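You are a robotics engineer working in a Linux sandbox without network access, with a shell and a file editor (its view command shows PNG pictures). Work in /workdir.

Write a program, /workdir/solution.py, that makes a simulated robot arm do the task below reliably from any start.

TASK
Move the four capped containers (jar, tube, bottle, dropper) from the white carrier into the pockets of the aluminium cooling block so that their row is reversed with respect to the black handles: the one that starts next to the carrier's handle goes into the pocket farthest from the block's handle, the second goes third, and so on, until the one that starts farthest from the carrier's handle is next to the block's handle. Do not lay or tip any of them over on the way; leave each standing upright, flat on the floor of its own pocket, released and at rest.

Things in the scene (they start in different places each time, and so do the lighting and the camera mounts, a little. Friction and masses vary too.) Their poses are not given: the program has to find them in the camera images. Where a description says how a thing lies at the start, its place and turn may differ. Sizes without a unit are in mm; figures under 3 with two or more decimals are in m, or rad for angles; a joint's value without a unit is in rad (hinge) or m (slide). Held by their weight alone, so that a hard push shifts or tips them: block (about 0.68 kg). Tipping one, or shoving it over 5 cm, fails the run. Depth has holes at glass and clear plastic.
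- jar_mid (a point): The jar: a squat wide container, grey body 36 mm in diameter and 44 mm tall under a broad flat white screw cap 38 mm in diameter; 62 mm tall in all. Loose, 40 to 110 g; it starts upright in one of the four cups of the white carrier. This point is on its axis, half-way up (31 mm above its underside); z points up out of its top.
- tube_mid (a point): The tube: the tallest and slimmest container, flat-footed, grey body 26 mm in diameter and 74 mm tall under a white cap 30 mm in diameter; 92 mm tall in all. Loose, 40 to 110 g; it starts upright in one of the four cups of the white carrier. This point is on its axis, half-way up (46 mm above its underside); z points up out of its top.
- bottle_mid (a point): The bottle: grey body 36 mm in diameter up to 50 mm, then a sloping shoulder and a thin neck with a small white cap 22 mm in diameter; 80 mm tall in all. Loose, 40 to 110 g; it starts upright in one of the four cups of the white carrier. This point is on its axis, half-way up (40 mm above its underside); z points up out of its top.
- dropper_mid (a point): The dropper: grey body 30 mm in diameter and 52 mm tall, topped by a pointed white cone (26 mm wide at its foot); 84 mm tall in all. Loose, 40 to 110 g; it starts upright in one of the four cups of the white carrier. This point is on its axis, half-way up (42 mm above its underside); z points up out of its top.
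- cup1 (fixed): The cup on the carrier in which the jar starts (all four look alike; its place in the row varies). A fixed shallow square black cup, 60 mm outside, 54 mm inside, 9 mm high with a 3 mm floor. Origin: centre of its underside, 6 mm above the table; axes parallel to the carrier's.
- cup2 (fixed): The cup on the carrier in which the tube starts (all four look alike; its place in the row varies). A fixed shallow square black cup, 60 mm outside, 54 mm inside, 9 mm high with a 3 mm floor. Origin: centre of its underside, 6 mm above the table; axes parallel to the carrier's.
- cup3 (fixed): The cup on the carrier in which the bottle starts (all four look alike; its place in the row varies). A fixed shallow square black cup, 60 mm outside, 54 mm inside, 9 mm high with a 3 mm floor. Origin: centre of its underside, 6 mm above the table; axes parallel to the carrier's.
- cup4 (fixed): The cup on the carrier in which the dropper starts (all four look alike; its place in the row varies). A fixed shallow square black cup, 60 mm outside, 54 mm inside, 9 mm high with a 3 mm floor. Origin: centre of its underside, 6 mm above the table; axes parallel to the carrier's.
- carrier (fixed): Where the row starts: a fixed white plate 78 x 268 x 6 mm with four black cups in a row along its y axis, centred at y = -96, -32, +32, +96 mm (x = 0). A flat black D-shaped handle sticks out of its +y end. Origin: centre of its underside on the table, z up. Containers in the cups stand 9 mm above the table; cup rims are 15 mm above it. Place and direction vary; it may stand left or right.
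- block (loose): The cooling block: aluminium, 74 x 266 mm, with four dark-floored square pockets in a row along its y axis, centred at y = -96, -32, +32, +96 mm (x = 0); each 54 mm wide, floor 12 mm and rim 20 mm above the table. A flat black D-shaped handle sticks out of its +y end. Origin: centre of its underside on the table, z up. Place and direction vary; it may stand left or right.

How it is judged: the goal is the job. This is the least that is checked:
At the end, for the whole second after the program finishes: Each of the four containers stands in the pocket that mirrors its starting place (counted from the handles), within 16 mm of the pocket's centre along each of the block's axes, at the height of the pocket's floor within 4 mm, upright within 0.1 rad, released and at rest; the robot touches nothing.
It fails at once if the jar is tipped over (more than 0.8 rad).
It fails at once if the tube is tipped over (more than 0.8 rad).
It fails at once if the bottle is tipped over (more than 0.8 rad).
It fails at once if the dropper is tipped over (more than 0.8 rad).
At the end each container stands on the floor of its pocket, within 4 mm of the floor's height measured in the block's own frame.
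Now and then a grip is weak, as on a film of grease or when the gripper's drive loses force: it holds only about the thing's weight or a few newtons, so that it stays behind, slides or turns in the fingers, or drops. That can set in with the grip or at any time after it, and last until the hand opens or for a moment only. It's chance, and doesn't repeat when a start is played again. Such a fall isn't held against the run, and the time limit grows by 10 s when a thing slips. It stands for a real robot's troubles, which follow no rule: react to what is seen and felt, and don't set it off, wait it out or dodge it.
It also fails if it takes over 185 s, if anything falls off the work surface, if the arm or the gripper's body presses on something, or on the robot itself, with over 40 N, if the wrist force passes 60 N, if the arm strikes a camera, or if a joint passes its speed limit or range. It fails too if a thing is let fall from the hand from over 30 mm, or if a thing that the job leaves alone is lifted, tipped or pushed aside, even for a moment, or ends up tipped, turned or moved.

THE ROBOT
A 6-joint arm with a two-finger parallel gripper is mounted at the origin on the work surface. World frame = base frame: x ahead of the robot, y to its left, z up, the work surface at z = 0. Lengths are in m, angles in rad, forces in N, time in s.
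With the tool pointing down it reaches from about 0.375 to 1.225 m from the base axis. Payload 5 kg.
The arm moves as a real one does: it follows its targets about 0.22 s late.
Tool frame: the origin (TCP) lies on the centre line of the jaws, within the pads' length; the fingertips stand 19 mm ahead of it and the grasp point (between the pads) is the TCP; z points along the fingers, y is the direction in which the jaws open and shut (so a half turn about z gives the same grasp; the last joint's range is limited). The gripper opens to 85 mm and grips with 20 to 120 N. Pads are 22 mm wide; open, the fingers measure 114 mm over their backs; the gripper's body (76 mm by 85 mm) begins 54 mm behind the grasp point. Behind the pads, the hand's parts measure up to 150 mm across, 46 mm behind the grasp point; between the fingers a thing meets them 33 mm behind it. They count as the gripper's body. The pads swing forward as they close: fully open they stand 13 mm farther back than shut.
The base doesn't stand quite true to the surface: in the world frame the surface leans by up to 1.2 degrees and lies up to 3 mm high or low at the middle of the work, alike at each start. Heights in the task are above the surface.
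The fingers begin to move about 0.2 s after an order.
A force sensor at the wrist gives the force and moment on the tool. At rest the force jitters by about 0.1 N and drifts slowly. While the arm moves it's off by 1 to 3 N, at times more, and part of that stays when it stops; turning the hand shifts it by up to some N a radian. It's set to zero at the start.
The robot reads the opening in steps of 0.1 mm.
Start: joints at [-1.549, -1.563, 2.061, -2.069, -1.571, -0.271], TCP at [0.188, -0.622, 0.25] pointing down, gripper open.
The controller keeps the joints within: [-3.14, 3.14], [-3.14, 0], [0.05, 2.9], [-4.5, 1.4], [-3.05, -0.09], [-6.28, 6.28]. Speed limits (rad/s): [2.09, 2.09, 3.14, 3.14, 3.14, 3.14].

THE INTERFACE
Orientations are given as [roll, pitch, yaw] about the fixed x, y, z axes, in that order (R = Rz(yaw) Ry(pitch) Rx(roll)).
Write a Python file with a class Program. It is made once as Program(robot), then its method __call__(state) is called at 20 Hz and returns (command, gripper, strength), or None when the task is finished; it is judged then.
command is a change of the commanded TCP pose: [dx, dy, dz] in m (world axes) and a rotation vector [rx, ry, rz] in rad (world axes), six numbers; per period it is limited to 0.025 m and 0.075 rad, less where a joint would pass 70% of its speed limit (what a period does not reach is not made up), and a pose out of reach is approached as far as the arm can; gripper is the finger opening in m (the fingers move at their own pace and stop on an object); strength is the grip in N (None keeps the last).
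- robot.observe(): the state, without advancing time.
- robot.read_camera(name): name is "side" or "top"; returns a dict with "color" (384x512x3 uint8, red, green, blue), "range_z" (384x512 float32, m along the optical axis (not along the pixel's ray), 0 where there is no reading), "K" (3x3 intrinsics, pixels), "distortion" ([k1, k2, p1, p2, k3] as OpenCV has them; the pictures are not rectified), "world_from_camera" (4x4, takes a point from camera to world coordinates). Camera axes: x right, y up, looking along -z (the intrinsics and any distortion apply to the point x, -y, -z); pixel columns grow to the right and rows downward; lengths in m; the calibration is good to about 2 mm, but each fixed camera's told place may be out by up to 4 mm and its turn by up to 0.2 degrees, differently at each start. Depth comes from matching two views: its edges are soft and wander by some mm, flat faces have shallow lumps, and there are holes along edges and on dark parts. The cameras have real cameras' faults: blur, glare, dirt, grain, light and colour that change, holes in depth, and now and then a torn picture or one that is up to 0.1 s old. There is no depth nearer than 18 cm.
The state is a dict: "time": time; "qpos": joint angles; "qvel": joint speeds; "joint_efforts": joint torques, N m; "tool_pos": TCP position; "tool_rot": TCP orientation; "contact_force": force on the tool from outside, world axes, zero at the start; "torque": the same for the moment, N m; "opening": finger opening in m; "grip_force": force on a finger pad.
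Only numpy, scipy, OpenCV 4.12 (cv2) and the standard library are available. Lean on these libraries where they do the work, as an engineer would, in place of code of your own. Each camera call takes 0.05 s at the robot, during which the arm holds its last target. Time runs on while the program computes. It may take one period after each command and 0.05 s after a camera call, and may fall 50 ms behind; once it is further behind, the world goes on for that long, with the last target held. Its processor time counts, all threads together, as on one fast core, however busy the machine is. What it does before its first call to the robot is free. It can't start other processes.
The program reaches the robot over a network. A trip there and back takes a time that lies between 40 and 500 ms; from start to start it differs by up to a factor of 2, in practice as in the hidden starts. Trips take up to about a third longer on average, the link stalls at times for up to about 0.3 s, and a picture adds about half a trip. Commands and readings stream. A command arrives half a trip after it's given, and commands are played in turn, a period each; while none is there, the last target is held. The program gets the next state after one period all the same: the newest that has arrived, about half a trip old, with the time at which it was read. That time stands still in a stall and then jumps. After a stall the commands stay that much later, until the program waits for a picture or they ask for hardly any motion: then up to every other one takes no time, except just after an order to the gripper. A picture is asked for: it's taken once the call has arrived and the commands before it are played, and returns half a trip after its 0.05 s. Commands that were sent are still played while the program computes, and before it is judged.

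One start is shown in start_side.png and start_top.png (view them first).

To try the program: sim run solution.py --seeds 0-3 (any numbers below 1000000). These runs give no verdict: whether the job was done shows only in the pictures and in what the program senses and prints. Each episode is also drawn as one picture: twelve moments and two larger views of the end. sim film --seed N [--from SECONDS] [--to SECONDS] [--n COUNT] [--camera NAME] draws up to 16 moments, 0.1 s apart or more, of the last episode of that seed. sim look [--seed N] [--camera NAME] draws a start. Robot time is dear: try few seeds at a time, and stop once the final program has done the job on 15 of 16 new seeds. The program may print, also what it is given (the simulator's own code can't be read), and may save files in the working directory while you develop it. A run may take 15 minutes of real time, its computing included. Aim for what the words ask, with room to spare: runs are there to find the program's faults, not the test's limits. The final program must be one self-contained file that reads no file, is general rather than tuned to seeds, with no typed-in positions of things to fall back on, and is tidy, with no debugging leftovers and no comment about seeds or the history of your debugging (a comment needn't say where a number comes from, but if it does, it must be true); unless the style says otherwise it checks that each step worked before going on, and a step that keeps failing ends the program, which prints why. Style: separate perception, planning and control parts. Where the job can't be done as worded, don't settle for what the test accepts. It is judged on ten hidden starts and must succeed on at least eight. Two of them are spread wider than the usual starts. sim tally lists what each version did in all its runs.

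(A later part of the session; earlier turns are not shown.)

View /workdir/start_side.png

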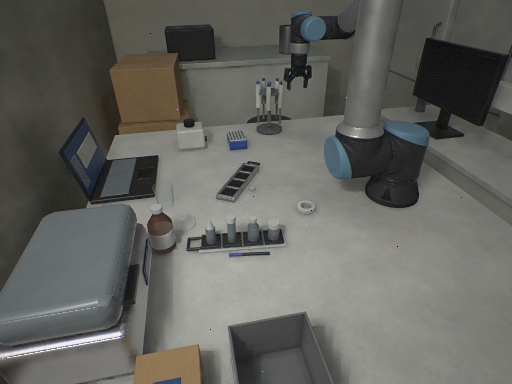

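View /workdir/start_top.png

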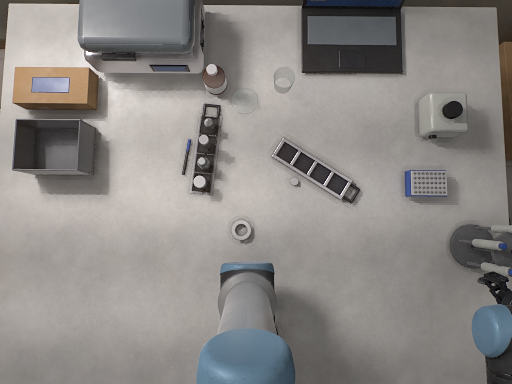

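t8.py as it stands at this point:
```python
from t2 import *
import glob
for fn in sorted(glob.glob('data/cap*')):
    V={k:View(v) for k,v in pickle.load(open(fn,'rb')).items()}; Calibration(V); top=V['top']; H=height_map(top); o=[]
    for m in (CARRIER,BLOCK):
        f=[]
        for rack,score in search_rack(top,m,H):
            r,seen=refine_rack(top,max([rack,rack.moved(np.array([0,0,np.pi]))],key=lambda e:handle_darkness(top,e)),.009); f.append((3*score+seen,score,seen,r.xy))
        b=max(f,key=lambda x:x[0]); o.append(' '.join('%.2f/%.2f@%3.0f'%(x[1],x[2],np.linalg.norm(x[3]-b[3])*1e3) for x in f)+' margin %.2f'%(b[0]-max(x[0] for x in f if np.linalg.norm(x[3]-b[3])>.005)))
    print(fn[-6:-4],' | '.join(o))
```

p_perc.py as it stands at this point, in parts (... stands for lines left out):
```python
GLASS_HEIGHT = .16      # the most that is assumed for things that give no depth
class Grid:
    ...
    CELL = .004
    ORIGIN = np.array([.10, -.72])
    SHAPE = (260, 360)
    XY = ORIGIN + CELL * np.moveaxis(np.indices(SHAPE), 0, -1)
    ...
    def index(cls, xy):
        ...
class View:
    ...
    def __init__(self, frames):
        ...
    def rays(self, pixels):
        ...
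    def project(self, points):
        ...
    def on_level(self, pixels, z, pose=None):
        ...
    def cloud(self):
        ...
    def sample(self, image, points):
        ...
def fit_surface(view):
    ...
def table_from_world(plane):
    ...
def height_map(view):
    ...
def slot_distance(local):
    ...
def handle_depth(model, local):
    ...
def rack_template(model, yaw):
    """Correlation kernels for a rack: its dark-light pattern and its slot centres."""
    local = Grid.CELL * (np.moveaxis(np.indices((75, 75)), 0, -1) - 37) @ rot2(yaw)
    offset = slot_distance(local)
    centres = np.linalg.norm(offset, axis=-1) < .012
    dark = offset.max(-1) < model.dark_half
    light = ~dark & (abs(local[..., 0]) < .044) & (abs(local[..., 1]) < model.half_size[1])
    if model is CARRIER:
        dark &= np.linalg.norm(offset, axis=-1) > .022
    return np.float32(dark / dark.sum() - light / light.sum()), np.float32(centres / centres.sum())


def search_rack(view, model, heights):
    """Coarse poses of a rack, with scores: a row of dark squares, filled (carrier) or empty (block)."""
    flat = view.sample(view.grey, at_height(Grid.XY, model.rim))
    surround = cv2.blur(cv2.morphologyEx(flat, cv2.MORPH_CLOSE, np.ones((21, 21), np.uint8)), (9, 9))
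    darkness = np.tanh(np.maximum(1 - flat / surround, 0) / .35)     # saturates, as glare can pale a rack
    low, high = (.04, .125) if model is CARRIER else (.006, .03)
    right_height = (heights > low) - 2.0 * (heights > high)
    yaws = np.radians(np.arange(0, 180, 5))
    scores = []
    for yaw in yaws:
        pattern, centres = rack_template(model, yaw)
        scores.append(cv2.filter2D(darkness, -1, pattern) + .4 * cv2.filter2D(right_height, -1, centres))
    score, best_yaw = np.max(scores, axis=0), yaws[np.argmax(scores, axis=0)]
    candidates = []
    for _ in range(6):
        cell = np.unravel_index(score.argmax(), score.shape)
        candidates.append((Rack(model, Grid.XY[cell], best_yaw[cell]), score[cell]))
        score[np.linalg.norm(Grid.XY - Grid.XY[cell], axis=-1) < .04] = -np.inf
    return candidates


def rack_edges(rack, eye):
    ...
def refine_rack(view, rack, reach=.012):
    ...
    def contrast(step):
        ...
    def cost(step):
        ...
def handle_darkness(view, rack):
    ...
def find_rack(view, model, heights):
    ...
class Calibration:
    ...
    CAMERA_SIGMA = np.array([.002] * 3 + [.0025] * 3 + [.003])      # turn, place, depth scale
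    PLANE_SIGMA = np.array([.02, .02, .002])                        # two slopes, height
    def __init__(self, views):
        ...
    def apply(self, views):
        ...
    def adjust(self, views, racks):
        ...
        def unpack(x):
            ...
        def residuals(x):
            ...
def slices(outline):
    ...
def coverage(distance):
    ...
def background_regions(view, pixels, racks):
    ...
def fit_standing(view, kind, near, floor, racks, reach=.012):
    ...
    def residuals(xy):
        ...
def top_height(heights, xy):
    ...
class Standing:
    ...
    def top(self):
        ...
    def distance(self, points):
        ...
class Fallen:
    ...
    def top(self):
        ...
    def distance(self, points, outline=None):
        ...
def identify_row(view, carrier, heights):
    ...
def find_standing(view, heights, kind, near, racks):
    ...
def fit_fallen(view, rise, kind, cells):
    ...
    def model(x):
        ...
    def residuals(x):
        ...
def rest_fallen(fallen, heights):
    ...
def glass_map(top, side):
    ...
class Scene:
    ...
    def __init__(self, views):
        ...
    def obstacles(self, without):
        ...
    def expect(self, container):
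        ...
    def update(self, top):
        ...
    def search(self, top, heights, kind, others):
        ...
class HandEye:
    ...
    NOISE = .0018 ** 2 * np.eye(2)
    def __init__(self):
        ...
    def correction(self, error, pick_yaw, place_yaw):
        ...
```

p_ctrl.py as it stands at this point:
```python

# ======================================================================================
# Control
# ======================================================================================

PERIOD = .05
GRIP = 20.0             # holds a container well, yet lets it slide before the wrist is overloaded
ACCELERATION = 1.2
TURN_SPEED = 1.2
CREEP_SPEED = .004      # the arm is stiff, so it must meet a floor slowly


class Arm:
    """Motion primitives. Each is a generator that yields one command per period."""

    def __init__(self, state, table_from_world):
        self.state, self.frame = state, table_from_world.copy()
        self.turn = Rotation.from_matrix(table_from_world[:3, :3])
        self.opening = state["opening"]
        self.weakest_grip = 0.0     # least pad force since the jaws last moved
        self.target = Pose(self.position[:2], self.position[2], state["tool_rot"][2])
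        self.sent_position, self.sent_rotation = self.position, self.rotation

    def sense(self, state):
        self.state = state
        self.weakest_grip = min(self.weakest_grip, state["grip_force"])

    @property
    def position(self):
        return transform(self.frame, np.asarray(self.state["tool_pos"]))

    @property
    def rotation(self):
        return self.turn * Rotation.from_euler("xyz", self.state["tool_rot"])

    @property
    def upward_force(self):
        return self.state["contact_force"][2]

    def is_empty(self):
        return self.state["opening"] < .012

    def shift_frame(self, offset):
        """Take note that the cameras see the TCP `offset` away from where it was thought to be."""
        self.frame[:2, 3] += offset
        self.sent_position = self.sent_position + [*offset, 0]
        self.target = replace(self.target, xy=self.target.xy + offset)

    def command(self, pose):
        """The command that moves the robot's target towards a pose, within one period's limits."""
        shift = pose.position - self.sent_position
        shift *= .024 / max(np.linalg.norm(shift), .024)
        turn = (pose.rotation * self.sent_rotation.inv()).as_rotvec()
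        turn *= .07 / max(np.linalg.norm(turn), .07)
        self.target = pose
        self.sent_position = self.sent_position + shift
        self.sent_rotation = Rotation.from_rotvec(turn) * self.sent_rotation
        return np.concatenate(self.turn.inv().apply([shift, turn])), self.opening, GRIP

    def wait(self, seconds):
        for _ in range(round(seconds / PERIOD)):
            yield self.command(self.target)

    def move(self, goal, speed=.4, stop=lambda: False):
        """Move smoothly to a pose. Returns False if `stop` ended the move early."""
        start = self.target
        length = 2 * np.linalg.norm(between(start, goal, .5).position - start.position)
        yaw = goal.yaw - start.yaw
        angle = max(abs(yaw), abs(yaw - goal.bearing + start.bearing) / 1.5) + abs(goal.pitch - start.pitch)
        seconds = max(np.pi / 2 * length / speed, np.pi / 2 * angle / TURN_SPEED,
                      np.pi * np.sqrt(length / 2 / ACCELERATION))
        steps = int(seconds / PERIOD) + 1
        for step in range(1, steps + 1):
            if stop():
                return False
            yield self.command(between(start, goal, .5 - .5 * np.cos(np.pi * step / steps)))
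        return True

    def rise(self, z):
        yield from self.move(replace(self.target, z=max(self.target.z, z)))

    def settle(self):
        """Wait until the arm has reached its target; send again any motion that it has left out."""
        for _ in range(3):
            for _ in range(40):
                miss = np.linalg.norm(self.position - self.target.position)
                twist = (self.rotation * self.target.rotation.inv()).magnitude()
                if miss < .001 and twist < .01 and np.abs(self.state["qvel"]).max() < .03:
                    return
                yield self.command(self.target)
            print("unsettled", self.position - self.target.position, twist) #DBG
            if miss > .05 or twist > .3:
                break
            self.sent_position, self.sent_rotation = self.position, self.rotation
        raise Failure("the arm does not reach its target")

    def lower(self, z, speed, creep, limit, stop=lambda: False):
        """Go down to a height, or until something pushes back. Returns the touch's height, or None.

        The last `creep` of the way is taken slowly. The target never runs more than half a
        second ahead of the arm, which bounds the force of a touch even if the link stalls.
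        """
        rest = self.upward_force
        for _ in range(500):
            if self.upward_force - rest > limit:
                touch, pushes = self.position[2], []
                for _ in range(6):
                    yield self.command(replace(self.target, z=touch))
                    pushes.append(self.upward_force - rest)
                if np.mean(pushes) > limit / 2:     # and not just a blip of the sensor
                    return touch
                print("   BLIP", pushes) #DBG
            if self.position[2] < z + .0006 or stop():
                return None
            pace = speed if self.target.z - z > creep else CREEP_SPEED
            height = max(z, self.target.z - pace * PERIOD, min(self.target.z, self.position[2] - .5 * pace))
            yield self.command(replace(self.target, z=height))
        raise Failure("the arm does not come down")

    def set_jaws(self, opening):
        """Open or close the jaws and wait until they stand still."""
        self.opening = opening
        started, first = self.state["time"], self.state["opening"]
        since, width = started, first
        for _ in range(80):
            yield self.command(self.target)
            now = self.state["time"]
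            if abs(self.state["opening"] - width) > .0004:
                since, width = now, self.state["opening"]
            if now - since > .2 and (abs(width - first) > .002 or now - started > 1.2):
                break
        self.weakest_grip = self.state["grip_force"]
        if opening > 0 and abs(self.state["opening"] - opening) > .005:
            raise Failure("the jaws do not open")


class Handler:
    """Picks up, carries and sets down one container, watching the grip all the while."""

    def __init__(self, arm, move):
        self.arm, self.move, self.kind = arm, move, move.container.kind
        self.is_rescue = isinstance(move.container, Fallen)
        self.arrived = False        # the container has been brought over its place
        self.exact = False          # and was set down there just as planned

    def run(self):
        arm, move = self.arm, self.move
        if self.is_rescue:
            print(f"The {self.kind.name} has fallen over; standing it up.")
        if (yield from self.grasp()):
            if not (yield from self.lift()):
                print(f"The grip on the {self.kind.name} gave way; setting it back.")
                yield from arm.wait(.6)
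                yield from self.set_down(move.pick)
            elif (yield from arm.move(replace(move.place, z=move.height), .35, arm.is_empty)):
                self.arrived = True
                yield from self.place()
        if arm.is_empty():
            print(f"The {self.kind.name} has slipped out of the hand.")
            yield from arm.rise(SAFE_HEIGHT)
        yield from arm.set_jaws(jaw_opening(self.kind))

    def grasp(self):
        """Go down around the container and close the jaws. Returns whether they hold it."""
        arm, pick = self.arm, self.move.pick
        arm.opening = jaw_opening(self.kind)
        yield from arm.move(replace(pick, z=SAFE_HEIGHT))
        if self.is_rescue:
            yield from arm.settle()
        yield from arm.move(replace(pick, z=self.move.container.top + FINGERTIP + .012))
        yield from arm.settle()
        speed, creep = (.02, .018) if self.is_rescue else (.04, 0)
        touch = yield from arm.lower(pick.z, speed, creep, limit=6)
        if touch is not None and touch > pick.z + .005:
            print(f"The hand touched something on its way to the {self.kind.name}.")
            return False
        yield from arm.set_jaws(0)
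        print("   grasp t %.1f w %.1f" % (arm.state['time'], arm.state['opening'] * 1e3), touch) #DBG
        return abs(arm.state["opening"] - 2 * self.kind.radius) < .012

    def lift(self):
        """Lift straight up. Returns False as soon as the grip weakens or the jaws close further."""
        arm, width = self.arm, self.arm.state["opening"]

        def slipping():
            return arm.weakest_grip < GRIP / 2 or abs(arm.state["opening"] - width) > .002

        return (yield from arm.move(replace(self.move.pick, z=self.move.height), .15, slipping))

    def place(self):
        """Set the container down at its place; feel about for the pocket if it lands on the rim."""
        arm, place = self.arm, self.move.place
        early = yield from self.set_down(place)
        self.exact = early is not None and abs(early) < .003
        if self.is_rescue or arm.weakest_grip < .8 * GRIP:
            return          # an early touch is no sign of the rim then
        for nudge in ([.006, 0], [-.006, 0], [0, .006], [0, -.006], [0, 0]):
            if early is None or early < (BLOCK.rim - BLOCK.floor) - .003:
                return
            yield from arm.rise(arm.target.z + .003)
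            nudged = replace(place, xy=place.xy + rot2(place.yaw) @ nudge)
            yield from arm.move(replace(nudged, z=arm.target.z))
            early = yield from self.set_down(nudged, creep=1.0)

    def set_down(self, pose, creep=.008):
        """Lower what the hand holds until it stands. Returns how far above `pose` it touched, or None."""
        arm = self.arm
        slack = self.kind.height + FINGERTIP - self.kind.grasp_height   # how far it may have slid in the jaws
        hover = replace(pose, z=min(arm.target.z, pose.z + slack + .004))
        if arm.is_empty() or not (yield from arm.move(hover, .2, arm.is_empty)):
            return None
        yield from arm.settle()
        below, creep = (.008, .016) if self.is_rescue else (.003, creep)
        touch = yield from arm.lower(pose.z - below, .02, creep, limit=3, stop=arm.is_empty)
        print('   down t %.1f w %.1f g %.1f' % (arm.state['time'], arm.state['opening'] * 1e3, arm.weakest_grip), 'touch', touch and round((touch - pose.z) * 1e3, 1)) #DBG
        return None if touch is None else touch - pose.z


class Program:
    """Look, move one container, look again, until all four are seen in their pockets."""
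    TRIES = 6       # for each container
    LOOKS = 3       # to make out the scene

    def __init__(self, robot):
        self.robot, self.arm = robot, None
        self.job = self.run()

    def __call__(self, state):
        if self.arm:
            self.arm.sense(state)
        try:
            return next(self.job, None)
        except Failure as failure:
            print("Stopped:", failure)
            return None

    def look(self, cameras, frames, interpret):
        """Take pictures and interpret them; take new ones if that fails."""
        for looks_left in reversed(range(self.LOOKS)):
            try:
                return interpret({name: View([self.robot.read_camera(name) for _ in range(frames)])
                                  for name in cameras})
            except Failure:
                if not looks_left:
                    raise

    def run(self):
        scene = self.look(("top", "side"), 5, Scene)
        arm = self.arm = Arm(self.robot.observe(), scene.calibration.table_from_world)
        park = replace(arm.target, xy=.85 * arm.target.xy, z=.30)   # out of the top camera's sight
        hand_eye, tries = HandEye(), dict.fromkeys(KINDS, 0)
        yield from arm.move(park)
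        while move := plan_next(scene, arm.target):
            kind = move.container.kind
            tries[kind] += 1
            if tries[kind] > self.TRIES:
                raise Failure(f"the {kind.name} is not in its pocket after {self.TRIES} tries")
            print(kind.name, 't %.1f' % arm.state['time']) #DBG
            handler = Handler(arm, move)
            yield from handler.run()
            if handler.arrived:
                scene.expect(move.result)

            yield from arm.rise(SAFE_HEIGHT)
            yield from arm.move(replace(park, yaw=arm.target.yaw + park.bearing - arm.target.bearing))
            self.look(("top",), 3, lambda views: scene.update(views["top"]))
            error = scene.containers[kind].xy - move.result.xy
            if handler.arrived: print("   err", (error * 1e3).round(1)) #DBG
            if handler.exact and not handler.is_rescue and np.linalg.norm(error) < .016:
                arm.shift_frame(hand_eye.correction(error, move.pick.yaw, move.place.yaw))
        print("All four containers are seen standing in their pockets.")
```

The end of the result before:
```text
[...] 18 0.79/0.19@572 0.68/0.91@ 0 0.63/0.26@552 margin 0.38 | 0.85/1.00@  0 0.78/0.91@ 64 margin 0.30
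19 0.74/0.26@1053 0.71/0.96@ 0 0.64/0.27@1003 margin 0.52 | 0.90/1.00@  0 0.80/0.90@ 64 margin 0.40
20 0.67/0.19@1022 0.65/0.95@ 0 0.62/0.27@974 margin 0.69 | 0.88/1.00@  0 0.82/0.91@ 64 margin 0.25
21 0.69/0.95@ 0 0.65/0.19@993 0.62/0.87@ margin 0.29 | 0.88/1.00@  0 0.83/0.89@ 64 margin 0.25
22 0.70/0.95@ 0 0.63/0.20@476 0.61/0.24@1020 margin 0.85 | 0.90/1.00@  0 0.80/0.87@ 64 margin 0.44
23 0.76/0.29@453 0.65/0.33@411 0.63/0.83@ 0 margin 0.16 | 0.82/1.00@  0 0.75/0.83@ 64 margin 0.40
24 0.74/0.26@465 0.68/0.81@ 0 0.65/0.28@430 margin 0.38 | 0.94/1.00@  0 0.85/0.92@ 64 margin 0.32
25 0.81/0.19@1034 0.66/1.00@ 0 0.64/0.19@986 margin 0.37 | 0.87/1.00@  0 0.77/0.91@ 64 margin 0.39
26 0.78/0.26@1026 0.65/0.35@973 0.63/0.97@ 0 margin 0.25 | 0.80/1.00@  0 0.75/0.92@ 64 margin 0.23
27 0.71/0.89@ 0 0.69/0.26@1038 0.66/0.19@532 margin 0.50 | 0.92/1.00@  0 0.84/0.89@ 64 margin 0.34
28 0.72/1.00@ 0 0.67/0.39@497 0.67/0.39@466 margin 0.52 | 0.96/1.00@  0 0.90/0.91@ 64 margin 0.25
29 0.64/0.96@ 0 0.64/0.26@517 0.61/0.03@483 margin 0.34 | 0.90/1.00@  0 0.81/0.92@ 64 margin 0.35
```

```bash
cd /workdir; python3 - <<'E'
s=open('p_perc.py').read()
s=s.replace('''    right_height = (heights > low) - 2.0 * (heights > high)
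''','''    right_height = np.float32((heights > low) & (heights < high))
    tall = np.float32(heights > .04)
''')
s=s.replace('''        pattern, centres = rack_template(model, yaw)
        scores.append(cv2.filter2D(darkness, -1, pattern) + .4 * cv2.filter2D(right_height, -1, centres))''','''        dark, light, centres = rack_template(model, yaw)
        scores.append(cv2.filter2D(darkness, -1, dark - light) + .4 * cv2.filter2D(right_height, -1, centres)
                      - .6 * cv2.filter2D(tall, -1, light))''')
s=s.replace("    return np.float32(dark / dark.sum() - light / light.sum()), np.float32(centres / centres.sum())","    return [np.float32(mask / mask.sum()) for mask in (dark, light, centres)]")
s=s.replace("its dark-light pattern and its slot centres","its dark squares, what surrounds them, and their centres")
s=s.replace("/ .35)     # sat","/ .4)      # sat")
open('p_perc.py','w').write(s)
s=open('p_ctrl.py').read()
s=s.replace('self.state["opening"] < .012','self.state["opening"] < .0015')
s=s.replace("early is None or early < (BLOCK.rim - BLOCK.floor) - .003","early is None or abs(early - (BLOCK.rim - BLOCK.floor)) > .003")
s=s.replace('''        self.arrived = False ''','''        self.width = None           # opening of the jaws when they closed on it
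        self.arrived = False ''')
s=s.replace('''        return abs(arm.state["opening"] - 2 * self.kind.radius) < .012
''','''        self.width = arm.state["opening"]
        return abs(self.width - 2 * self.kind.radius) < .012

    def has_shifted(self):
        """Whether the jaws now rest on a part of another width than they closed on."""
        return abs(self.arm.state["opening"] - self.width) > .002
''')
a=s.index("        arm, width = self.arm, self.arm.state"); b=s.index("    def place(self)")
s=s[:a]+'''        return (yield from self.arm.move(replace(self.move.pick, z=self.move.height), .15,
                                         lambda: self.arm.weakest_grip < GRIP / 2 or self.has_shifted()))

'''+s[b:]
s=s.replace("self.set_down(nudged, creep=1.0)","self.set_down(nudged, slowly=True)").replace("def set_down(self, pose, creep=.008):","def set_down(self, pose, slowly=False):")
s=s.replace('''        below, creep = (.008, .016) if self.is_rescue else (.003, creep)
''','''        below, creep = (.008, .016) if self.is_rescue else (.003, .008)
        if slowly or self.has_shifted():        # a cone or a shoulder would wedge in the jaws, not slide
            creep = np.inf
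''')
s=s.replace('''            if handler.arrived: print("   err", (error * 1e3).round(1)) #DBG
''','''            if handler.arrived and is_placed(scene, scene.containers[kind]):
                print(f"The {kind.name} stands {1000 * np.linalg.norm(error):.0f} mm from its pocket's centre.")
''')
open('p_ctrl.py','w').write(s)
E
python3 t8.py | sed -E 's/^([0-9]+) ([^ ]+ *[0-9]*) ([^ ]+ *[0-9]*).* (margin [0-9.]+) \| ([^ ]+ *[0-9]*) ([^ ]+ *[0-9]*).*(margin.*)/\1 \2 \3 \4 | \5 \6 \7/'
cat p_head.py p_perc.py p_plan.py p_ctrl.py | grep -v '#DBG' > solution.py; python3 solution.py; awk 'length>120' solution.py; cat solution.py
```

```text
00 0.66/0.95@  0 0.57/0.39@876 0 margin 0.50 | 0.92/1.00@  0 0.84/0.91@ 64 margin 0.35
01 0.69/0.91@  0 0.61/0.85@ 44 margin 0.27 | 0.93/1.00@  0 0.82/0.91@ 64 margin 0.43
02 0.69/0.86@  0 0.55/0.91@ 44 margin 0.37 | 0.93/1.00@  0 0.82/0.90@ 64 margin 0.41
03 0.76/1.00@  0 0.62/0.78@ 62 margin 0.64 | 0.83/1.00@  0 0.79/0.91@ 64 margin 0.23
04 0.70/0.98@  0 0.64/0.93@ 44 margin 0.23 | 0.88/1.00@  0 0.83/0.90@ 64 margin 0.25
05 0.69/1.00@  0 0.60/0.78@ 59 margin 0.51 | 0.85/1.00@  0 0.78/0.91@ 64 margin 0.30
06 0.73/0.93@  0 0.64/0.76@ 58 margin 0.46 | 0.90/1.00@  0 0.87/0.90@ 64 margin 0.21
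07 0.82/0.88@  0 0.68/0.91@ 43 margin 0.37 | 0.84/1.00@  0 0.76/0.91@ 64 margin 0.33
08 0.77/0.86@  0 0.65/0.39@683 0 margin 0.38 | 0.91/1.00@  0 0.85/0.92@ 64 margin 0.26
09 0.78/1.00@  0 0.64/0.77@ 63 margin 0.67 | 0.97/1.00@  0 0.89/0.91@ 64 margin 0.32
10 0.74/1.00@  0 0.64/0.93@ 42 margin 0.38 | 0.88/1.00@  0 0.80/0.88@ 64 margin 0.36
11 0.67/0.38@663 0.65/0.95@  0 margin 0.33 | 0.88/1.00@  0 0.81/0.90@ 64 margin 0.33
12 0.67/1.00@  0 0.55/0.78@ 61 margin 0.58 | 0.89/1.00@  0 0.80/0.90@ 64 margin 0.37
13 0.75/0.95@  0 0.65/0.87@ 44 margin 0.37 | 0.90/1.00@  0 0.83/0.91@ 64 margin 0.29
14 0.67/0.92@  0 0.57/0.93@ 43 margin 0.27 | 0.84/1.00@  0 0.76/0.88@ 64 margin 0.36
15 0.75/0.96@  0 0.64/0.95@ 43 margin 0.32 | 0.87/1.00@  0 0.83/0.88@ 64 margin 0.24
16 0.77/1.00@  0 0.60/0.98@ 45 margin 0.53 | 0.92/1.00@  0 0.79/0.90@ 64 margin 0.52
17 0.71/0.97@  0 0.67/0.38@689 0 margin 0.67 | 0.90/1.00@  0 0.77/0.89@ 64 margin 0.49
18 0.69/0.91@  0 0.54/0.52@ 64 margin 0.46 | 0.86/1.00@  0 0.78/0.91@ 64 margin 0.32
19 0.73/0.96@  0 0.56/0.91@ 43 margin 0.54 | 0.91/1.00@  0 0.81/0.90@ 64 margin 0.42
20 0.66/0.95@  0 0.53/0.91@ 42 margin 0.43 | 0.90/1.00@  0 0.84/0.91@ 64 margin 0.28
21 0.70/0.95@  0 0.62/0.87@ 44 margin 0.32 | 0.89/1.00@  0 0.84/0.89@ 64 margin 0.27
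22 0.72/0.95@  0 0.60/0.38@1156 0 margin 0.55 | 0.89/1.00@  0 0.79/0.87@ 64 margin 0.43
23 0.65/0.83@  0 0.60/0.38@712 0 margin 0.29 | 0.80/1.00@  0 0.73/0.83@ 64 margin 0.40
24 0.69/0.81@  0 0.59/0.58@ 59 margin 0.54 | 0.93/1.00@  0 0.85/0.92@ 64 margin 0.33
25 0.67/1.00@  0 0.54/0.63@ 74 margin 0.58 | 0.87/1.00@  0 0.77/0.91@ 64 margin 0.41
26 0.64/0.97@  0 0.53/0.76@ 55 margin 0.55 | 0.81/1.00@  0 0.75/0.92@ 64 margin 0.25
27 0.72/0.89@  0 0.59/0.78@ 52 margin 0.52 | 0.90/1.00@  0 0.81/0.89@ 64 margin 0.38
28 0.74/1.00@  0 0.63/0.81@ 64 margin 0.54 | 0.97/1.00@  0 0.91/0.91@ 64 margin 0.27
29 0.66/0.96@  0 0.56/0.89@ 46 margin 0.36 | 0.91/1.00@  0 0.82/0.92@ 64 margin 0.35
"""Move four containers from the carrier into the cooling block, in reversed order.

The file has four parts: the task's dimensions, perception, planning and control.
Unless a name says "world", coordinates are in the table frame: the robot's base
frame tilted and shifted so that the work surface is z = 0. Units are m, rad, N, s.
"""
from dataclasses import dataclass, replace

import cv2
import numpy as np
from scipy import ndimage, optimize
from scipy.spatial.transform import Rotation

cv2.setNumThreads(1)


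class Failure(Exception):
    """A step cannot be completed; the message says why."""


# ======================================================================================
# Dimensions
# ======================================================================================

@dataclass(frozen=True)
class Kind:
    """A container: (height, radius) outlines of its two colours, and how to hold it."""
    name: str
    grey: tuple
    white: tuple
    seen_height: float      # as the depth camera shows it, which rounds off thin tops
    grasp_height: float     # of the TCP above the container's underside
    rescue_height: float    # the same when it is picked up lying, with the hand aslant

    @property
    def height(self):
        return self.white[-1][0]

    @property
    def radius(self):
        return max(r for _, r in self.grey + self.white)


KINDS = (
    Kind("tube", ((0, .013), (.074, .013)), ((.074, .015), (.092, .015)), .089, .068, .058),
    Kind("dropper", ((0, .015), (.052, .015)), ((.052, .013), (.084, .002)), .065, .056, .042),
    Kind("bottle", ((0, .018), (.050, .018), (.062, .009), (.066, .009)),
         ((.066, .011), (.080, .011)), .073, .053, .044),
    Kind("jar", ((0, .018), (.044, .018)), ((.044, .019), (.062, .019)), .063, .042, .048),
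)

SLOT_Y = np.array([.096, .032, -.032, -.096])   # slots of a rack, counted from its handle
HANDLE_END, HANDLE_HALF_WIDTH, HANDLE_BAR = .171, .029, .010    # measured in top pictures


@dataclass(frozen=True)
class RackModel:
    name: str
    half_size: tuple        # of its outline, without the handle
    dark_half: float        # half the side of a slot's dark square
    floor: float
    rim: float
    handle_height: float


CARRIER = RackModel("carrier", (.039, .134), .030, .009, .015, .005)
BLOCK = RackModel("block", (.037, .133), .027, .012, .020, .012)
INNER_HALF = .027           # half the inside width of a cup or pocket


def rot2(angle):
    c, s = np.cos(angle), np.sin(angle)
    return np.array([[c, -s], [s, c]])


def heading(angle):
    return np.array([np.cos(angle), np.sin(angle)])


def wrap(angle, period=2 * np.pi):
    return (angle + period / 2) % period - period / 2


def at_height(xy, z):
    xy = np.asarray(xy, float)
    return np.concatenate([xy, np.broadcast_to(z, xy.shape[:-1])[..., None]], -1)


def rigid(rotvec, shift):
    pose = np.eye(4)
    pose[:3, :3] = Rotation.from_rotvec(rotvec).as_matrix()
    pose[:3, 3] = shift
    return pose


def transform(pose, points):
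    return points @ pose[:3, :3].T + pose[:3, 3]


@dataclass(frozen=True)
class Rack:
    """The carrier or the block, somewhere on the table."""
    model: RackModel
    xy: np.ndarray
    yaw: float

    def to_table(self, local):
        return np.asarray(local) @ rot2(self.yaw).T + self.xy

    def to_local(self, xy):
        return (np.asarray(xy) - self.xy) @ rot2(self.yaw)

    def slot(self, index):
        return self.to_table([0, SLOT_Y[index]])

    def moved(self, step):
        return replace(self, xy=self.xy + step[:2], yaw=self.yaw + step[2])


# ======================================================================================
# Perception
# ======================================================================================

GLASS_HEIGHT = .16      # the most that is assumed for things that give no depth


class Grid:
    """A raster over the part of the table that the arm can work on; rows run along x."""
    CELL = .004
    ORIGIN = np.array([.10, -.72])
    SHAPE = (260, 360)
    XY = ORIGIN + CELL * np.moveaxis(np.indices(SHAPE), 0, -1)

    @classmethod
    def index(cls, xy):
        ij = np.rint((np.asarray(xy) - cls.ORIGIN) / cls.CELL).astype(int)
        ij = np.clip(ij, 0, np.array(cls.SHAPE) - 1)
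        return ij[..., 0], ij[..., 1]


class View:
    """The median of a few frames of one camera, with that camera's pose."""

    def __init__(self, frames):
        self.K = np.asarray(frames[0]["K"], float)
        self.pose = np.asarray(frames[0]["world_from_camera"], float)
        self.depth_scale = 1.0
        greys = [f["color"].astype(np.float32).mean(2) + 1 for f in frames]
        grey = np.median([g * (greys[0].mean() / g.mean()) for g in greys], axis=0)
        ranges = np.sort([f["range_z"] for f in frames], axis=0)
        middle = len(frames) - 1 - (ranges > 0).sum(0) // 2     # of the valid readings
        depth = np.take_along_axis(ranges, middle[None], 0)[0]
        maps = cv2.initUndistortRectifyMap(self.K, np.asarray(frames[0]["distortion"], float),
                                           None, self.K, grey.shape[::-1], cv2.CV_32FC1)
        self.grey = cv2.remap(grey.astype(np.float32), *maps, cv2.INTER_LINEAR)
        self.depth = cv2.remap(depth, *maps, cv2.INTER_NEAREST)
        self.pixels = np.moveaxis(np.indices(grey.shape)[::-1], 0, -1)

    def rays(self, pixels):
        """Rays through pixels, in camera axes, scaled to unit depth."""
        xy = (pixels - self.K[:2, 2]) / np.diag(self.K)[:2]
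        return at_height(xy * [1, -1], -1.0)

    def project(self, points):
        p = (points - self.pose[:3, 3]) @ self.pose[:3, :3]
        return p[..., :2] * [1, -1] / -p[..., 2:] * np.diag(self.K)[:2] + self.K[:2, 2]

    def on_level(self, pixels, z, pose=None):
        """Where the rays through pixels meet the level z."""
        pose = self.pose if pose is None else pose
        rays = self.rays(pixels) @ pose[:3, :3].T
        return pose[:2, 3] + rays[..., :2] * ((z - pose[2, 3]) / rays[..., 2])[..., None]

    def cloud(self):
        """One point per pixel; NaN where there is no depth."""
        depth = np.where(self.depth > 0, self.depth * self.depth_scale, np.nan)
        return transform(self.pose, self.rays(self.pixels) * depth[..., None])

    def sample(self, image, points):
        uv = self.project(points)
        return ndimage.map_coordinates(image, [uv[..., 1], uv[..., 0]], order=1, mode="nearest")


def fit_surface(view):
    """Fit z = a x + b y + c to the bare table in front of the robot."""
    points = view.cloud()[::2, ::2].reshape(-1, 3)
    points = points[(abs(points[:, 0] - .6) < .3) & (abs(points[:, 1]) < .5) & (abs(points[:, 2]) < .04)]
    if len(points) < 500:
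        raise Failure("the table is not seen in the depth picture")
    terms = at_height(points[:, :2], 1.0)
    inliers = np.ones(len(points), bool)
    for tolerance in (.015, .008, .005, .005):
        plane = np.linalg.lstsq(terms[inliers], points[inliers, 2], rcond=None)[0]
        inliers = abs(terms @ plane - points[:, 2]) < tolerance
    return plane


def table_from_world(plane):
    return rigid([-plane[1], plane[0], 0], [0, 0, -plane[2]])


def height_map(view):
    """The greatest height seen in each grid cell; 0 where nothing is seen."""
    cloud = view.cloud().reshape(-1, 3)
    cloud = cloud[np.isfinite(cloud[:, 2])]
    heights = np.zeros(Grid.SHAPE, np.float32)
    np.maximum.at(heights, Grid.index(cloud[:, :2]), cloud[:, 2].astype(np.float32))
    return cv2.morphologyEx(heights, cv2.MORPH_CLOSE, np.ones((3, 3), np.uint8))


# --- Racks ----------------------------------------------------------------------------

def slot_distance(local):
    """Offsets (x, y) of rack points from the nearest slot centre, as absolute values."""
    return np.stack([abs(local[..., 0]), abs(local[..., 1, None] - SLOT_Y).min(-1)], -1)


def handle_depth(model, local):
    """How far rack points lie inside the handle's outline (negative outside)."""
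    inside = np.minimum(HANDLE_HALF_WIDTH - abs(local[..., 0]), HANDLE_END - local[..., 1])
    return np.where(local[..., 1] > model.half_size[1], inside, -1.0)


def rack_template(model, yaw):
    """Correlation kernels for a rack: its dark squares, what surrounds them, and their centres."""
    local = Grid.CELL * (np.moveaxis(np.indices((75, 75)), 0, -1) - 37) @ rot2(yaw)
    offset = slot_distance(local)
    centres = np.linalg.norm(offset, axis=-1) < .012
    dark = offset.max(-1) < model.dark_half
    light = ~dark & (abs(local[..., 0]) < .044) & (abs(local[..., 1]) < model.half_size[1])
    if model is CARRIER:
        dark &= np.linalg.norm(offset, axis=-1) > .022
    return [np.float32(mask / mask.sum()) for mask in (dark, light, centres)]


def search_rack(view, model, heights):
    """Coarse poses of a rack, with scores: a row of dark squares, filled (carrier) or empty (block)."""
    flat = view.sample(view.grey, at_height(Grid.XY, model.rim))
    surround = cv2.blur(cv2.morphologyEx(flat, cv2.MORPH_CLOSE, np.ones((21, 21), np.uint8)), (9, 9))
    darkness = np.tanh(np.maximum(1 - flat / surround, 0) / .4)      # saturates, as glare can pale a rack
    low, high = (.04, .125) if model is CARRIER else (.006, .03)
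    right_height = np.float32((heights > low) & (heights < high))
    tall = np.float32(heights > .04)
    yaws = np.radians(np.arange(0, 180, 5))
    scores = []
    for yaw in yaws:
        dark, light, centres = rack_template(model, yaw)
        scores.append(cv2.filter2D(darkness, -1, dark - light) + .4 * cv2.filter2D(right_height, -1, centres)
                      - .6 * cv2.filter2D(tall, -1, light))
    score, best_yaw = np.max(scores, axis=0), yaws[np.argmax(scores, axis=0)]
    candidates = []
    for _ in range(6):
        cell = np.unravel_index(score.argmax(), score.shape)
        candidates.append((Rack(model, Grid.XY[cell], best_yaw[cell]), score[cell]))
        score[np.linalg.norm(Grid.XY - Grid.XY[cell], axis=-1) < .04] = -np.inf
    return candidates


def rack_edges(rack, eye):
    """Points on the outlines of a rack's dark squares, with their dark-to-light normals."""
    model, eye = rack.model, rack.to_local(eye[:2])
    points, normals = [], []
    for index, slot_y in enumerate(SLOT_Y):
        for normal in np.array([[1., 0], [-1, 0], [0, 1], [0, -1]]):
            between_slots = normal[1] != 0 and abs(slot_y + normal[1] * .064) < .1
            if model is CARRIER and (between_slots or (index == 0 and normal[1] > 0)):
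                continue
            middle = [0, slot_y] + normal * model.dark_half
            # A cup's outline runs along its foot where its outer wall faces the camera.
            z = .006 if model is CARRIER and (eye - middle) @ normal > 0 else model.rim
            for along in np.linspace(-.022, .022, 9):
                points.append([*(middle + along * normal[::-1]), z])
                normals.append(normal)
    if model is CARRIER:        # containers hide most of its cross edges, so the handle helps
        for along in np.linspace(-.016, .016, 7):
            points += [[along, HANDLE_END, model.handle_height],
                       [along, HANDLE_END - HANDLE_BAR, model.handle_height]]
            normals += [[0, 1], [0, -1]]
    return np.array(points), np.array(normals)


def refine_rack(view, rack, reach=.012):
    """Fit a rack to the edges in a picture. Returns it and the share of edges seen."""
    points, normals = rack_edges(rack, view.pose[:3, 3])
    shade = np.log(cv2.GaussianBlur(view.grey, (0, 0), .6) + 8)

    def contrast(step):
        moved = rack.moved(np.asarray(step) * [1, 1, 10])
        light, dark = (view.sample(shade, at_height(moved.to_table(points[:, :2] + side * normals), points[:, 2]))
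                       for side in (.003, -.003))
        return light - dark

    def cost(step):
        return -np.tanh(contrast(step)).mean()

    shifts = np.arange(-reach, reach + 1e-6, .003)
    start = min(([x, y, 0] for x in shifts for y in shifts), key=cost)
    step = optimize.minimize(cost, start, method="Nelder-Mead", options={
        "initial_simplex": start + np.vstack([np.zeros(3), .002 * np.eye(3)]), "xatol": 5e-5}).x
    return rack.moved(step * [1, 1, 10]), (contrast(step) > .1).mean()


def handle_darkness(view, rack):
    """How much darker than its surroundings the place of the handle is."""
    local = np.mgrid[-.044:.0441:.002, .140:.190:.002].reshape(2, -1).T
< truncated lines 336-828 >
...hift in (0, -.006, .006)]
    pick = max(picks, key=merit)
    above_axis = pick.z - axis_z
    pitch = pick.pitch - np.pi / 2 + fallen.slope

    gap = cv2.distanceTransform(np.uint8(obstacles == 0), cv2.DIST_L2, 3) * Grid.CELL
    spots = [radius * heading(bearing) for radius in np.arange(.45, .76, .05) for bearing in np.arange(-.7, .71, .1)]
    spots = sorted(spots, key=lambda spot: -min(gap[Grid.index(spot)], .12) + .05 * np.linalg.norm(spot - xy))[:8]
    places = [Pose(spot, kind.rescue_height, np.arctan2(spot[1], spot[0]) + turn, pitch)
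              for spot in spots for turn in np.radians([0, 45, -45, 90, -90])]
    place = max(places, key=merit)
    if min(merit(pick), merit(place)) < -.01:
        raise Failure(f"there is no room to stand the fallen {kind.name} up")

    twin = nearest_twin(pick, current)
    if twin.pitch < 0:      # the hand is the other way round, and stays so
        turned = place.yaw + np.pi * np.sign(twin.yaw - place.yaw)
        place = replace(place, yaw=turned, pitch=-place.pitch)
    result = Standing(kind, place.xy + above_axis * heading(place.yaw) * np.sign(twin.pitch), 0.0)
    return Move(fallen, twin, place, SAFE_HEIGHT, result)


def plan_next(scene, current):
    """The next move, or None when all containers are placed.

    Strays come first, as they may be in the way; then the slim ones, which leave most room
    in their pockets while the hand-eye offset is unknown. One that is blocked has to wait.
    """
    waiting = [scene.containers[kind] for kind in KINDS if not is_placed(scene, scene.containers[kind])]
    waiting.sort(key=lambda container: isinstance(container, Standing) and container.floor == CARRIER.floor)
    reasons = []
    for container in waiting:
        try:
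            return (plan_rescue if isinstance(container, Fallen) else plan_transfer)(scene, container, current)
        except Failure as failure:
            reasons.append(str(failure))
    if reasons:
        raise Failure("; ".join(reasons))
    return None


# ======================================================================================
# Control
# ======================================================================================

PERIOD = .05
GRIP = 20.0             # holds a container well, yet lets it slide before the wrist is overloaded
ACCELERATION = 1.2
TURN_SPEED = 1.2
CREEP_SPEED = .004      # the arm is stiff, so it must meet a floor slowly


class Arm:
    """Motion primitives. Each is a generator that yields one command per period."""

    def __init__(self, state, table_from_world):
        self.state, self.frame = state, table_from_world.copy()
        self.turn = Rotation.from_matrix(table_from_world[:3, :3])
        self.opening = state["opening"]
        self.weakest_grip = 0.0     # least pad force since the jaws last moved
        self.target = Pose(self.position[:2], self.position[2], state["tool_rot"][2])
        self.sent_position, self.sent_rotation = self.position, self.rotation

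    def sense(self, state):
        self.state = state
        self.weakest_grip = min(self.weakest_grip, state["grip_force"])

    @property
    def position(self):
        return transform(self.frame, np.asarray(self.state["tool_pos"]))

    @property
    def rotation(self):
        return self.turn * Rotation.from_euler("xyz", self.state["tool_rot"])

    @property
    def upward_force(self):
        return self.state["contact_force"][2]

    def is_empty(self):
        return self.state["opening"] < .0015

    def shift_frame(self, offset):
        """Take note that the cameras see the TCP `offset` away from where it was thought to be."""
        self.frame[:2, 3] += offset
        self.sent_position = self.sent_position + [*offset, 0]
        self.target = replace(self.target, xy=self.target.xy + offset)

    def command(self, pose):
        """The command that moves the robot's target towards a pose, within one period's limits."""
        shift = pose.position - self.sent_position
        shift *= .024 / max(np.linalg.norm(shift), .024)
        turn = (pose.rotation * self.sent_rotation.inv()).as_rotvec()
        turn *= .07 / max(np.linalg.norm(turn), .07)
        self.target = pose
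        self.sent_position = self.sent_position + shift
        self.sent_rotation = Rotation.from_rotvec(turn) * self.sent_rotation
        return np.concatenate(self.turn.inv().apply([shift, turn])), self.opening, GRIP

    def wait(self, seconds):
        for _ in range(round(seconds / PERIOD)):
            yield self.command(self.target)

    def move(self, goal, speed=.4, stop=lambda: False):
        """Move smoothly to a pose. Returns False if `stop` ended the move early."""
        start = self.target
        length = 2 * np.linalg.norm(between(start, goal, .5).position - start.position)
        yaw = goal.yaw - start.yaw
        angle = max(abs(yaw), abs(yaw - goal.bearing + start.bearing) / 1.5) + abs(goal.pitch - start.pitch)
        seconds = max(np.pi / 2 * length / speed, np.pi / 2 * angle / TURN_SPEED,
                      np.pi * np.sqrt(length / 2 / ACCELERATION))
        steps = int(seconds / PERIOD) + 1
        for step in range(1, steps + 1):
            if stop():
                return False
            yield self.command(between(start, goal, .5 - .5 * np.cos(np.pi * step / steps)))
        return True

    def rise(self, z):
        yield from self.move(replace(self.target, z=max(self.target.z, z)))

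    def settle(self):
        """Wait until the arm has reached its target; send again any motion that it has left out."""
        for _ in range(3):
            for _ in range(40):
                miss = np.linalg.norm(self.position - self.target.position)
                twist = (self.rotation * self.target.rotation.inv()).magnitude()
                if miss < .001 and twist < .01 and np.abs(self.state["qvel"]).max() < .03:
                    return
                yield self.command(self.target)
            if miss > .05 or twist > .3:
                break
            self.sent_position, self.sent_rotation = self.position, self.rotation
        raise Failure("the arm does not reach its target")

    def lower(self, z, speed, creep, limit, stop=lambda: False):
        """Go down to a height, or until something pushes back. Returns the touch's height, or None.

        The last `creep` of the way is taken slowly. The target never runs more than half a
        second ahead of the arm, which bounds the force of a touch even if the link stalls.
        """
        rest = self.upward_force
        for _ in range(500):
            if self.upward_force - rest > limit:
                touch, pushes = self.position[2], []
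                for _ in range(6):
                    yield self.command(replace(self.target, z=touch))
                    pushes.append(self.upward_force - rest)
                if np.mean(pushes) > limit / 2:     # and not just a blip of the sensor
                    return touch
            if self.position[2] < z + .0006 or stop():
                return None
            pace = speed if self.target.z - z > creep else CREEP_SPEED
            height = max(z, self.target.z - pace * PERIOD, min(self.target.z, self.position[2] - .5 * pace))
            yield self.command(replace(self.target, z=height))
        raise Failure("the arm does not come down")

    def set_jaws(self, opening):
        """Open or close the jaws and wait until they stand still."""
        self.opening = opening
        started, first = self.state["time"], self.state["opening"]
        since, width = started, first
        for _ in range(80):
            yield self.command(self.target)
            now = self.state["time"]
            if abs(self.state["opening"] - width) > .0004:
                since, width = now, self.state["opening"]
            if now - since > .2 and (abs(width - first) > .002 or now - started > 1.2):
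                break
        self.weakest_grip = self.state["grip_force"]
        if opening > 0 and abs(self.state["opening"] - opening) > .005:
            raise Failure("the jaws do not open")


class Handler:
    """Picks up, carries and sets down one container, watching the grip all the while."""

    def __init__(self, arm, move):
        self.arm, self.move, self.kind = arm, move, move.container.kind
        self.is_rescue = isinstance(move.container, Fallen)
        self.width = None           # opening of the jaws when they closed on it
        self.arrived = False        # the container has been brought over its place
        self.exact = False          # and was set down there just as planned

    def run(self):
        arm, move = self.arm, self.move
        if self.is_rescue:
            print(f"The {self.kind.name} has fallen over; standing it up.")
        if (yield from self.grasp()):
            if not (yield from self.lift()):
                print(f"The grip on the {self.kind.name} gave way; setting it back.")
                yield from arm.wait(.6)
                yield from self.set_down(move.pick)
            elif (yield from arm.move(replace(move.place, z=move.height), .35, arm.is_empty)):
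                self.arrived = True
                yield from self.place()
        if arm.is_empty():
            print(f"The {self.kind.name} has slipped out of the hand.")
            yield from arm.rise(SAFE_HEIGHT)
        yield from arm.set_jaws(jaw_opening(self.kind))

    def grasp(self):
        """Go down around the container and close the jaws. Returns whether they hold it."""
        arm, pick = self.arm, self.move.pick
        arm.opening = jaw_opening(self.kind)
        yield from arm.move(replace(pick, z=SAFE_HEIGHT))
        if self.is_rescue:
            yield from arm.settle()
        yield from arm.move(replace(pick, z=self.move.container.top + FINGERTIP + .012))
        yield from arm.settle()
        speed, creep = (.02, .018) if self.is_rescue else (.04, 0)
        touch = yield from arm.lower(pick.z, speed, creep, limit=6)
        if touch is not None and touch > pick.z + .005:
            print(f"The hand touched something on its way to the {self.kind.name}.")
            return False
        yield from arm.set_jaws(0)
        self.width = arm.state["opening"]
        return abs(self.width - 2 * self.kind.radius) < .012

    def has_shifted(self):
        """Whether the jaws now rest on a part of another width than they closed on."""
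        return abs(self.arm.state["opening"] - self.width) > .002

    def lift(self):
        """Lift straight up. Returns False as soon as the grip weakens or the jaws close further."""
        return (yield from self.arm.move(replace(self.move.pick, z=self.move.height), .15,
                                         lambda: self.arm.weakest_grip < GRIP / 2 or self.has_shifted()))

    def place(self):
        """Set the container down at its place; feel about for the pocket if it lands on the rim."""
        arm, place = self.arm, self.move.place
        early = yield from self.set_down(place)
        self.exact = early is not None and abs(early) < .003
        if self.is_rescue or arm.weakest_grip < .8 * GRIP:
            return          # an early touch is no sign of the rim then
        for nudge in ([.006, 0], [-.006, 0], [0, .006], [0, -.006], [0, 0]):
            if early is None or abs(early - (BLOCK.rim - BLOCK.floor)) > .003:
                return
            yield from arm.rise(arm.target.z + .003)
            nudged = replace(place, xy=place.xy + rot2(place.yaw) @ nudge)
            yield from arm.move(replace(nudged, z=arm.target.z))
            early = yield from self.set_down(nudged, slowly=True)

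    def set_down(self, pose, slowly=False):
        """Lower what the hand holds until it stands. Returns how far above `pose` it touched, or None."""
        arm = self.arm
        slack = self.kind.height + FINGERTIP - self.kind.grasp_height   # how far it may have slid in the jaws
        hover = replace(pose, z=min(arm.target.z, pose.z + slack + .004))
        if arm.is_empty() or not (yield from arm.move(hover, .2, arm.is_empty)):
            return None
        yield from arm.settle()
        below, creep = (.008, .016) if self.is_rescue else (.003, .008)
        if slowly or self.has_shifted():        # a cone or a shoulder would wedge in the jaws, not slide
            creep = np.inf
        touch = yield from arm.lower(pose.z - below, .02, creep, limit=3, stop=arm.is_empty)
        return None if touch is None else touch - pose.z


class Program:
    """Look, move one container, look again, until all four are seen in their pockets."""
    TRIES = 6       # for each container
    LOOKS = 3       # to make out the scene

    def __init__(self, robot):
        self.robot, self.arm = robot, None
        self.job = self.run()

    def __call__(self, state):
        if self.arm:
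            self.arm.sense(state)
        try:
            return next(self.job, None)
        except Failure as failure:
            print("Stopped:", failure)
            return None

    def look(self, cameras, frames, interpret):
        """Take pictures and interpret them; take new ones if that fails."""
        for looks_left in reversed(range(self.LOOKS)):
            try:
                return interpret({name: View([self.robot.read_camera(name) for _ in range(frames)])
                                  for name in cameras})
            except Failure:
                if not looks_left:
                    raise

    def run(self):
        scene = self.look(("top", "side"), 5, Scene)
        arm = self.arm = Arm(self.robot.observe(), scene.calibration.table_from_world)
        park = replace(arm.target, xy=.85 * arm.target.xy, z=.30)   # out of the top camera's sight
        hand_eye, tries = HandEye(), dict.fromkeys(KINDS, 0)
        yield from arm.move(park)
        while move := plan_next(scene, arm.target):
            kind = move.container.kind
            tries[kind] += 1
            if tries[kind] > self.TRIES:
                raise Failure(f"the {kind.name} is not in its pocket after {self.TRIES} tries")
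            handler = Handler(arm, move)
            yield from handler.run()
            if handler.arrived:
                scene.expect(move.result)

            yield from arm.rise(SAFE_HEIGHT)
            yield from arm.move(replace(park, yaw=arm.target.yaw + park.bearing - arm.target.bearing))
            self.look(("top",), 3, lambda views: scene.update(views["top"]))
            error = scene.containers[kind].xy - move.result.xy
            if handler.arrived and is_placed(scene, scene.containers[kind]):
                print(f"The {kind.name} stands {1000 * np.linalg.norm(error):.0f} mm from its pocket's centre.")
            if handler.exact and not handler.is_rescue and np.linalg.norm(error) < .016:
                arm.shift_frame(hand_eye.correction(error, move.pick.yaw, move.place.yaw))
        print("All four containers are seen standing in their pockets.")
```

```bash
cd /workdir; python3 - <<'E'
s=open('solution.py').read()
a=s.index('def wrap('); b=s.index('def at_height')
s=s[:a]+s[b:]
assert 'wrap(' not in s and 'DBG' not in s
open('solution.py','w').write(s)
E
sed -n 325,830p solution.py | grep -n "print" ; time sim run solution.py --seeds 200-207
```

```text
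seed 200: ran (89.58 s, 2.1 s of it while the program computed)
  peaks (forces smoothed over 0.04 s; joint_speed as a share of its limit): {'wrist_N': 22.48, 'joint_speed': 0.37}
  printed:
    The tube stands 4 mm from its pocket's centre.
    The dropper stands 1 mm from its pocket's centre.
    The bottle stands 2 mm from its pocket's centre.
    The jar stands 1 mm from its pocket's centre.
    All four containers are seen standing in their pockets.
seed 201: ran (97.97 s, 2.12 s of it while the program computed)
  peaks (forces smoothed over 0.04 s; joint_speed as a share of its limit): {'wrist_N': 21.43, 'joint_speed': 0.37}
  printed:
    The tube stands 0 mm from its pocket's centre.
    The dropper stands 1 mm from its pocket's centre.
    The bottle stands 1 mm from its pocket's centre.
    The jar stands 1 mm from its pocket's centre.
    All four containers are seen standing in their pockets.
seed 202: ran (103.26 s, 2.23 s of it while the program computed)
  peaks (forces smoothed over 0.04 s; joint_speed as a share of its limit): {'wrist_N': 18.07, 'joint_speed': 0.35}
  printed:
    The grip on the tube gave way; setting it back.
    The tube stands 3 mm from its pocket's centre.
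    The dropper stands 7 mm from its pocket's centre.
    The bottle stands 2 mm from its pocket's centre.
    The jar stands 2 mm from its pocket's centre.
    All four containers are seen standing in their pockets.
seed 203: ran (92.94 s, 2.12 s of it while the program computed)
  peaks (forces smoothed over 0.04 s; joint_speed as a share of its limit): {'wrist_N': 19.1, 'joint_speed': 0.36}
  printed:
    The tube stands 4 mm from its pocket's centre.
    The dropper stands 3 mm from its pocket's centre.
    The bottle stands 2 mm from its pocket's centre.
    The jar stands 2 mm from its pocket's centre.
    All four containers are seen standing in their pockets.
seed 204: ran (102.51 s, 2.17 s of it while the program computed)
  peaks (forces smoothed over 0.04 s; joint_speed as a share of its limit): {'wrist_N': 25.52, 'joint_speed': 0.4}
  printed:
    The tube stands 1 mm from its pocket's centre.
    The grip on the dropper gave way; setting it back.
    The dropper stands 1 mm from its pocket's centre.
    The bottle stands 1 mm from its pocket's centre.
    The jar stands 1 mm from its pocket's centre.
    All four containers are seen standing in their pockets.
seed 205: ran (93.2 s, 2.11 s of it while the program computed)
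  peaks (forces smoothed over 0.04 s; joint_speed as a share of its limit): {'wrist_N': 18.45, 'joint_speed': 0.46}
  printed:
    The tube stands 4 mm from its pocket's centre.
    The dropper stands 6 mm from its pocket's centre.
    The bottle stands 1 mm from its pocket's centre.
    The jar stands 1 mm from its pocket's centre.
    All four containers are seen standing in their pockets.
seed 206: ran (90.31 s, 2.13 s of it while the program computed)
  peaks (forces smoothed over 0.04 s; joint_speed as a share of its limit): {'wrist_N': 14.64, 'joint_speed': 0.53}
  printed:
    The tube stands 1 mm from its pocket's centre.
    The dropper stands 3 mm from its pocket's centre.
    The bottle stands 1 mm from its pocket's centre.
    The jar stands 1 mm from its pocket's centre.
    All four containers are seen standing in their pockets.
seed 207: ran (96.72 s, 2.09 s of it while the program computed)
  peaks (forces smoothed over 0.04 s; joint_speed as a share of its limit): {'wrist_N': 21.63, 'joint_speed': 0.35}
  printed:
    The tube stands 2 mm from its pocket's centre.
    The dropper stands 5 mm from its pocket's centre.
    The bottle stands 2 mm from its pocket's centre.
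    The jar stands 2 mm from its pocket's centre.
    All four containers are seen standing in their pockets.
seed 200 drawn, picture: /workdir/pics/film_89_200.png
seed 201 drawn, picture: /workdir/pics/film_89_201.png
seed 202 drawn, picture: /workdir/pics/film_89_202.png
seed 203 drawn, picture: /workdir/pics/film_89_203.png
seed 204 drawn, picture: /workdir/pics/film_89_204.png
seed 205 drawn, picture: /workdir/pics/film_89_205.png
seed 206 drawn, picture: /workdir/pics/film_89_206.png
seed 207 drawn, picture: /workdir/pics/film_89_207.png
8 run

real	3m7.857s
user	0m0.022s
sys	0m0.013s
```

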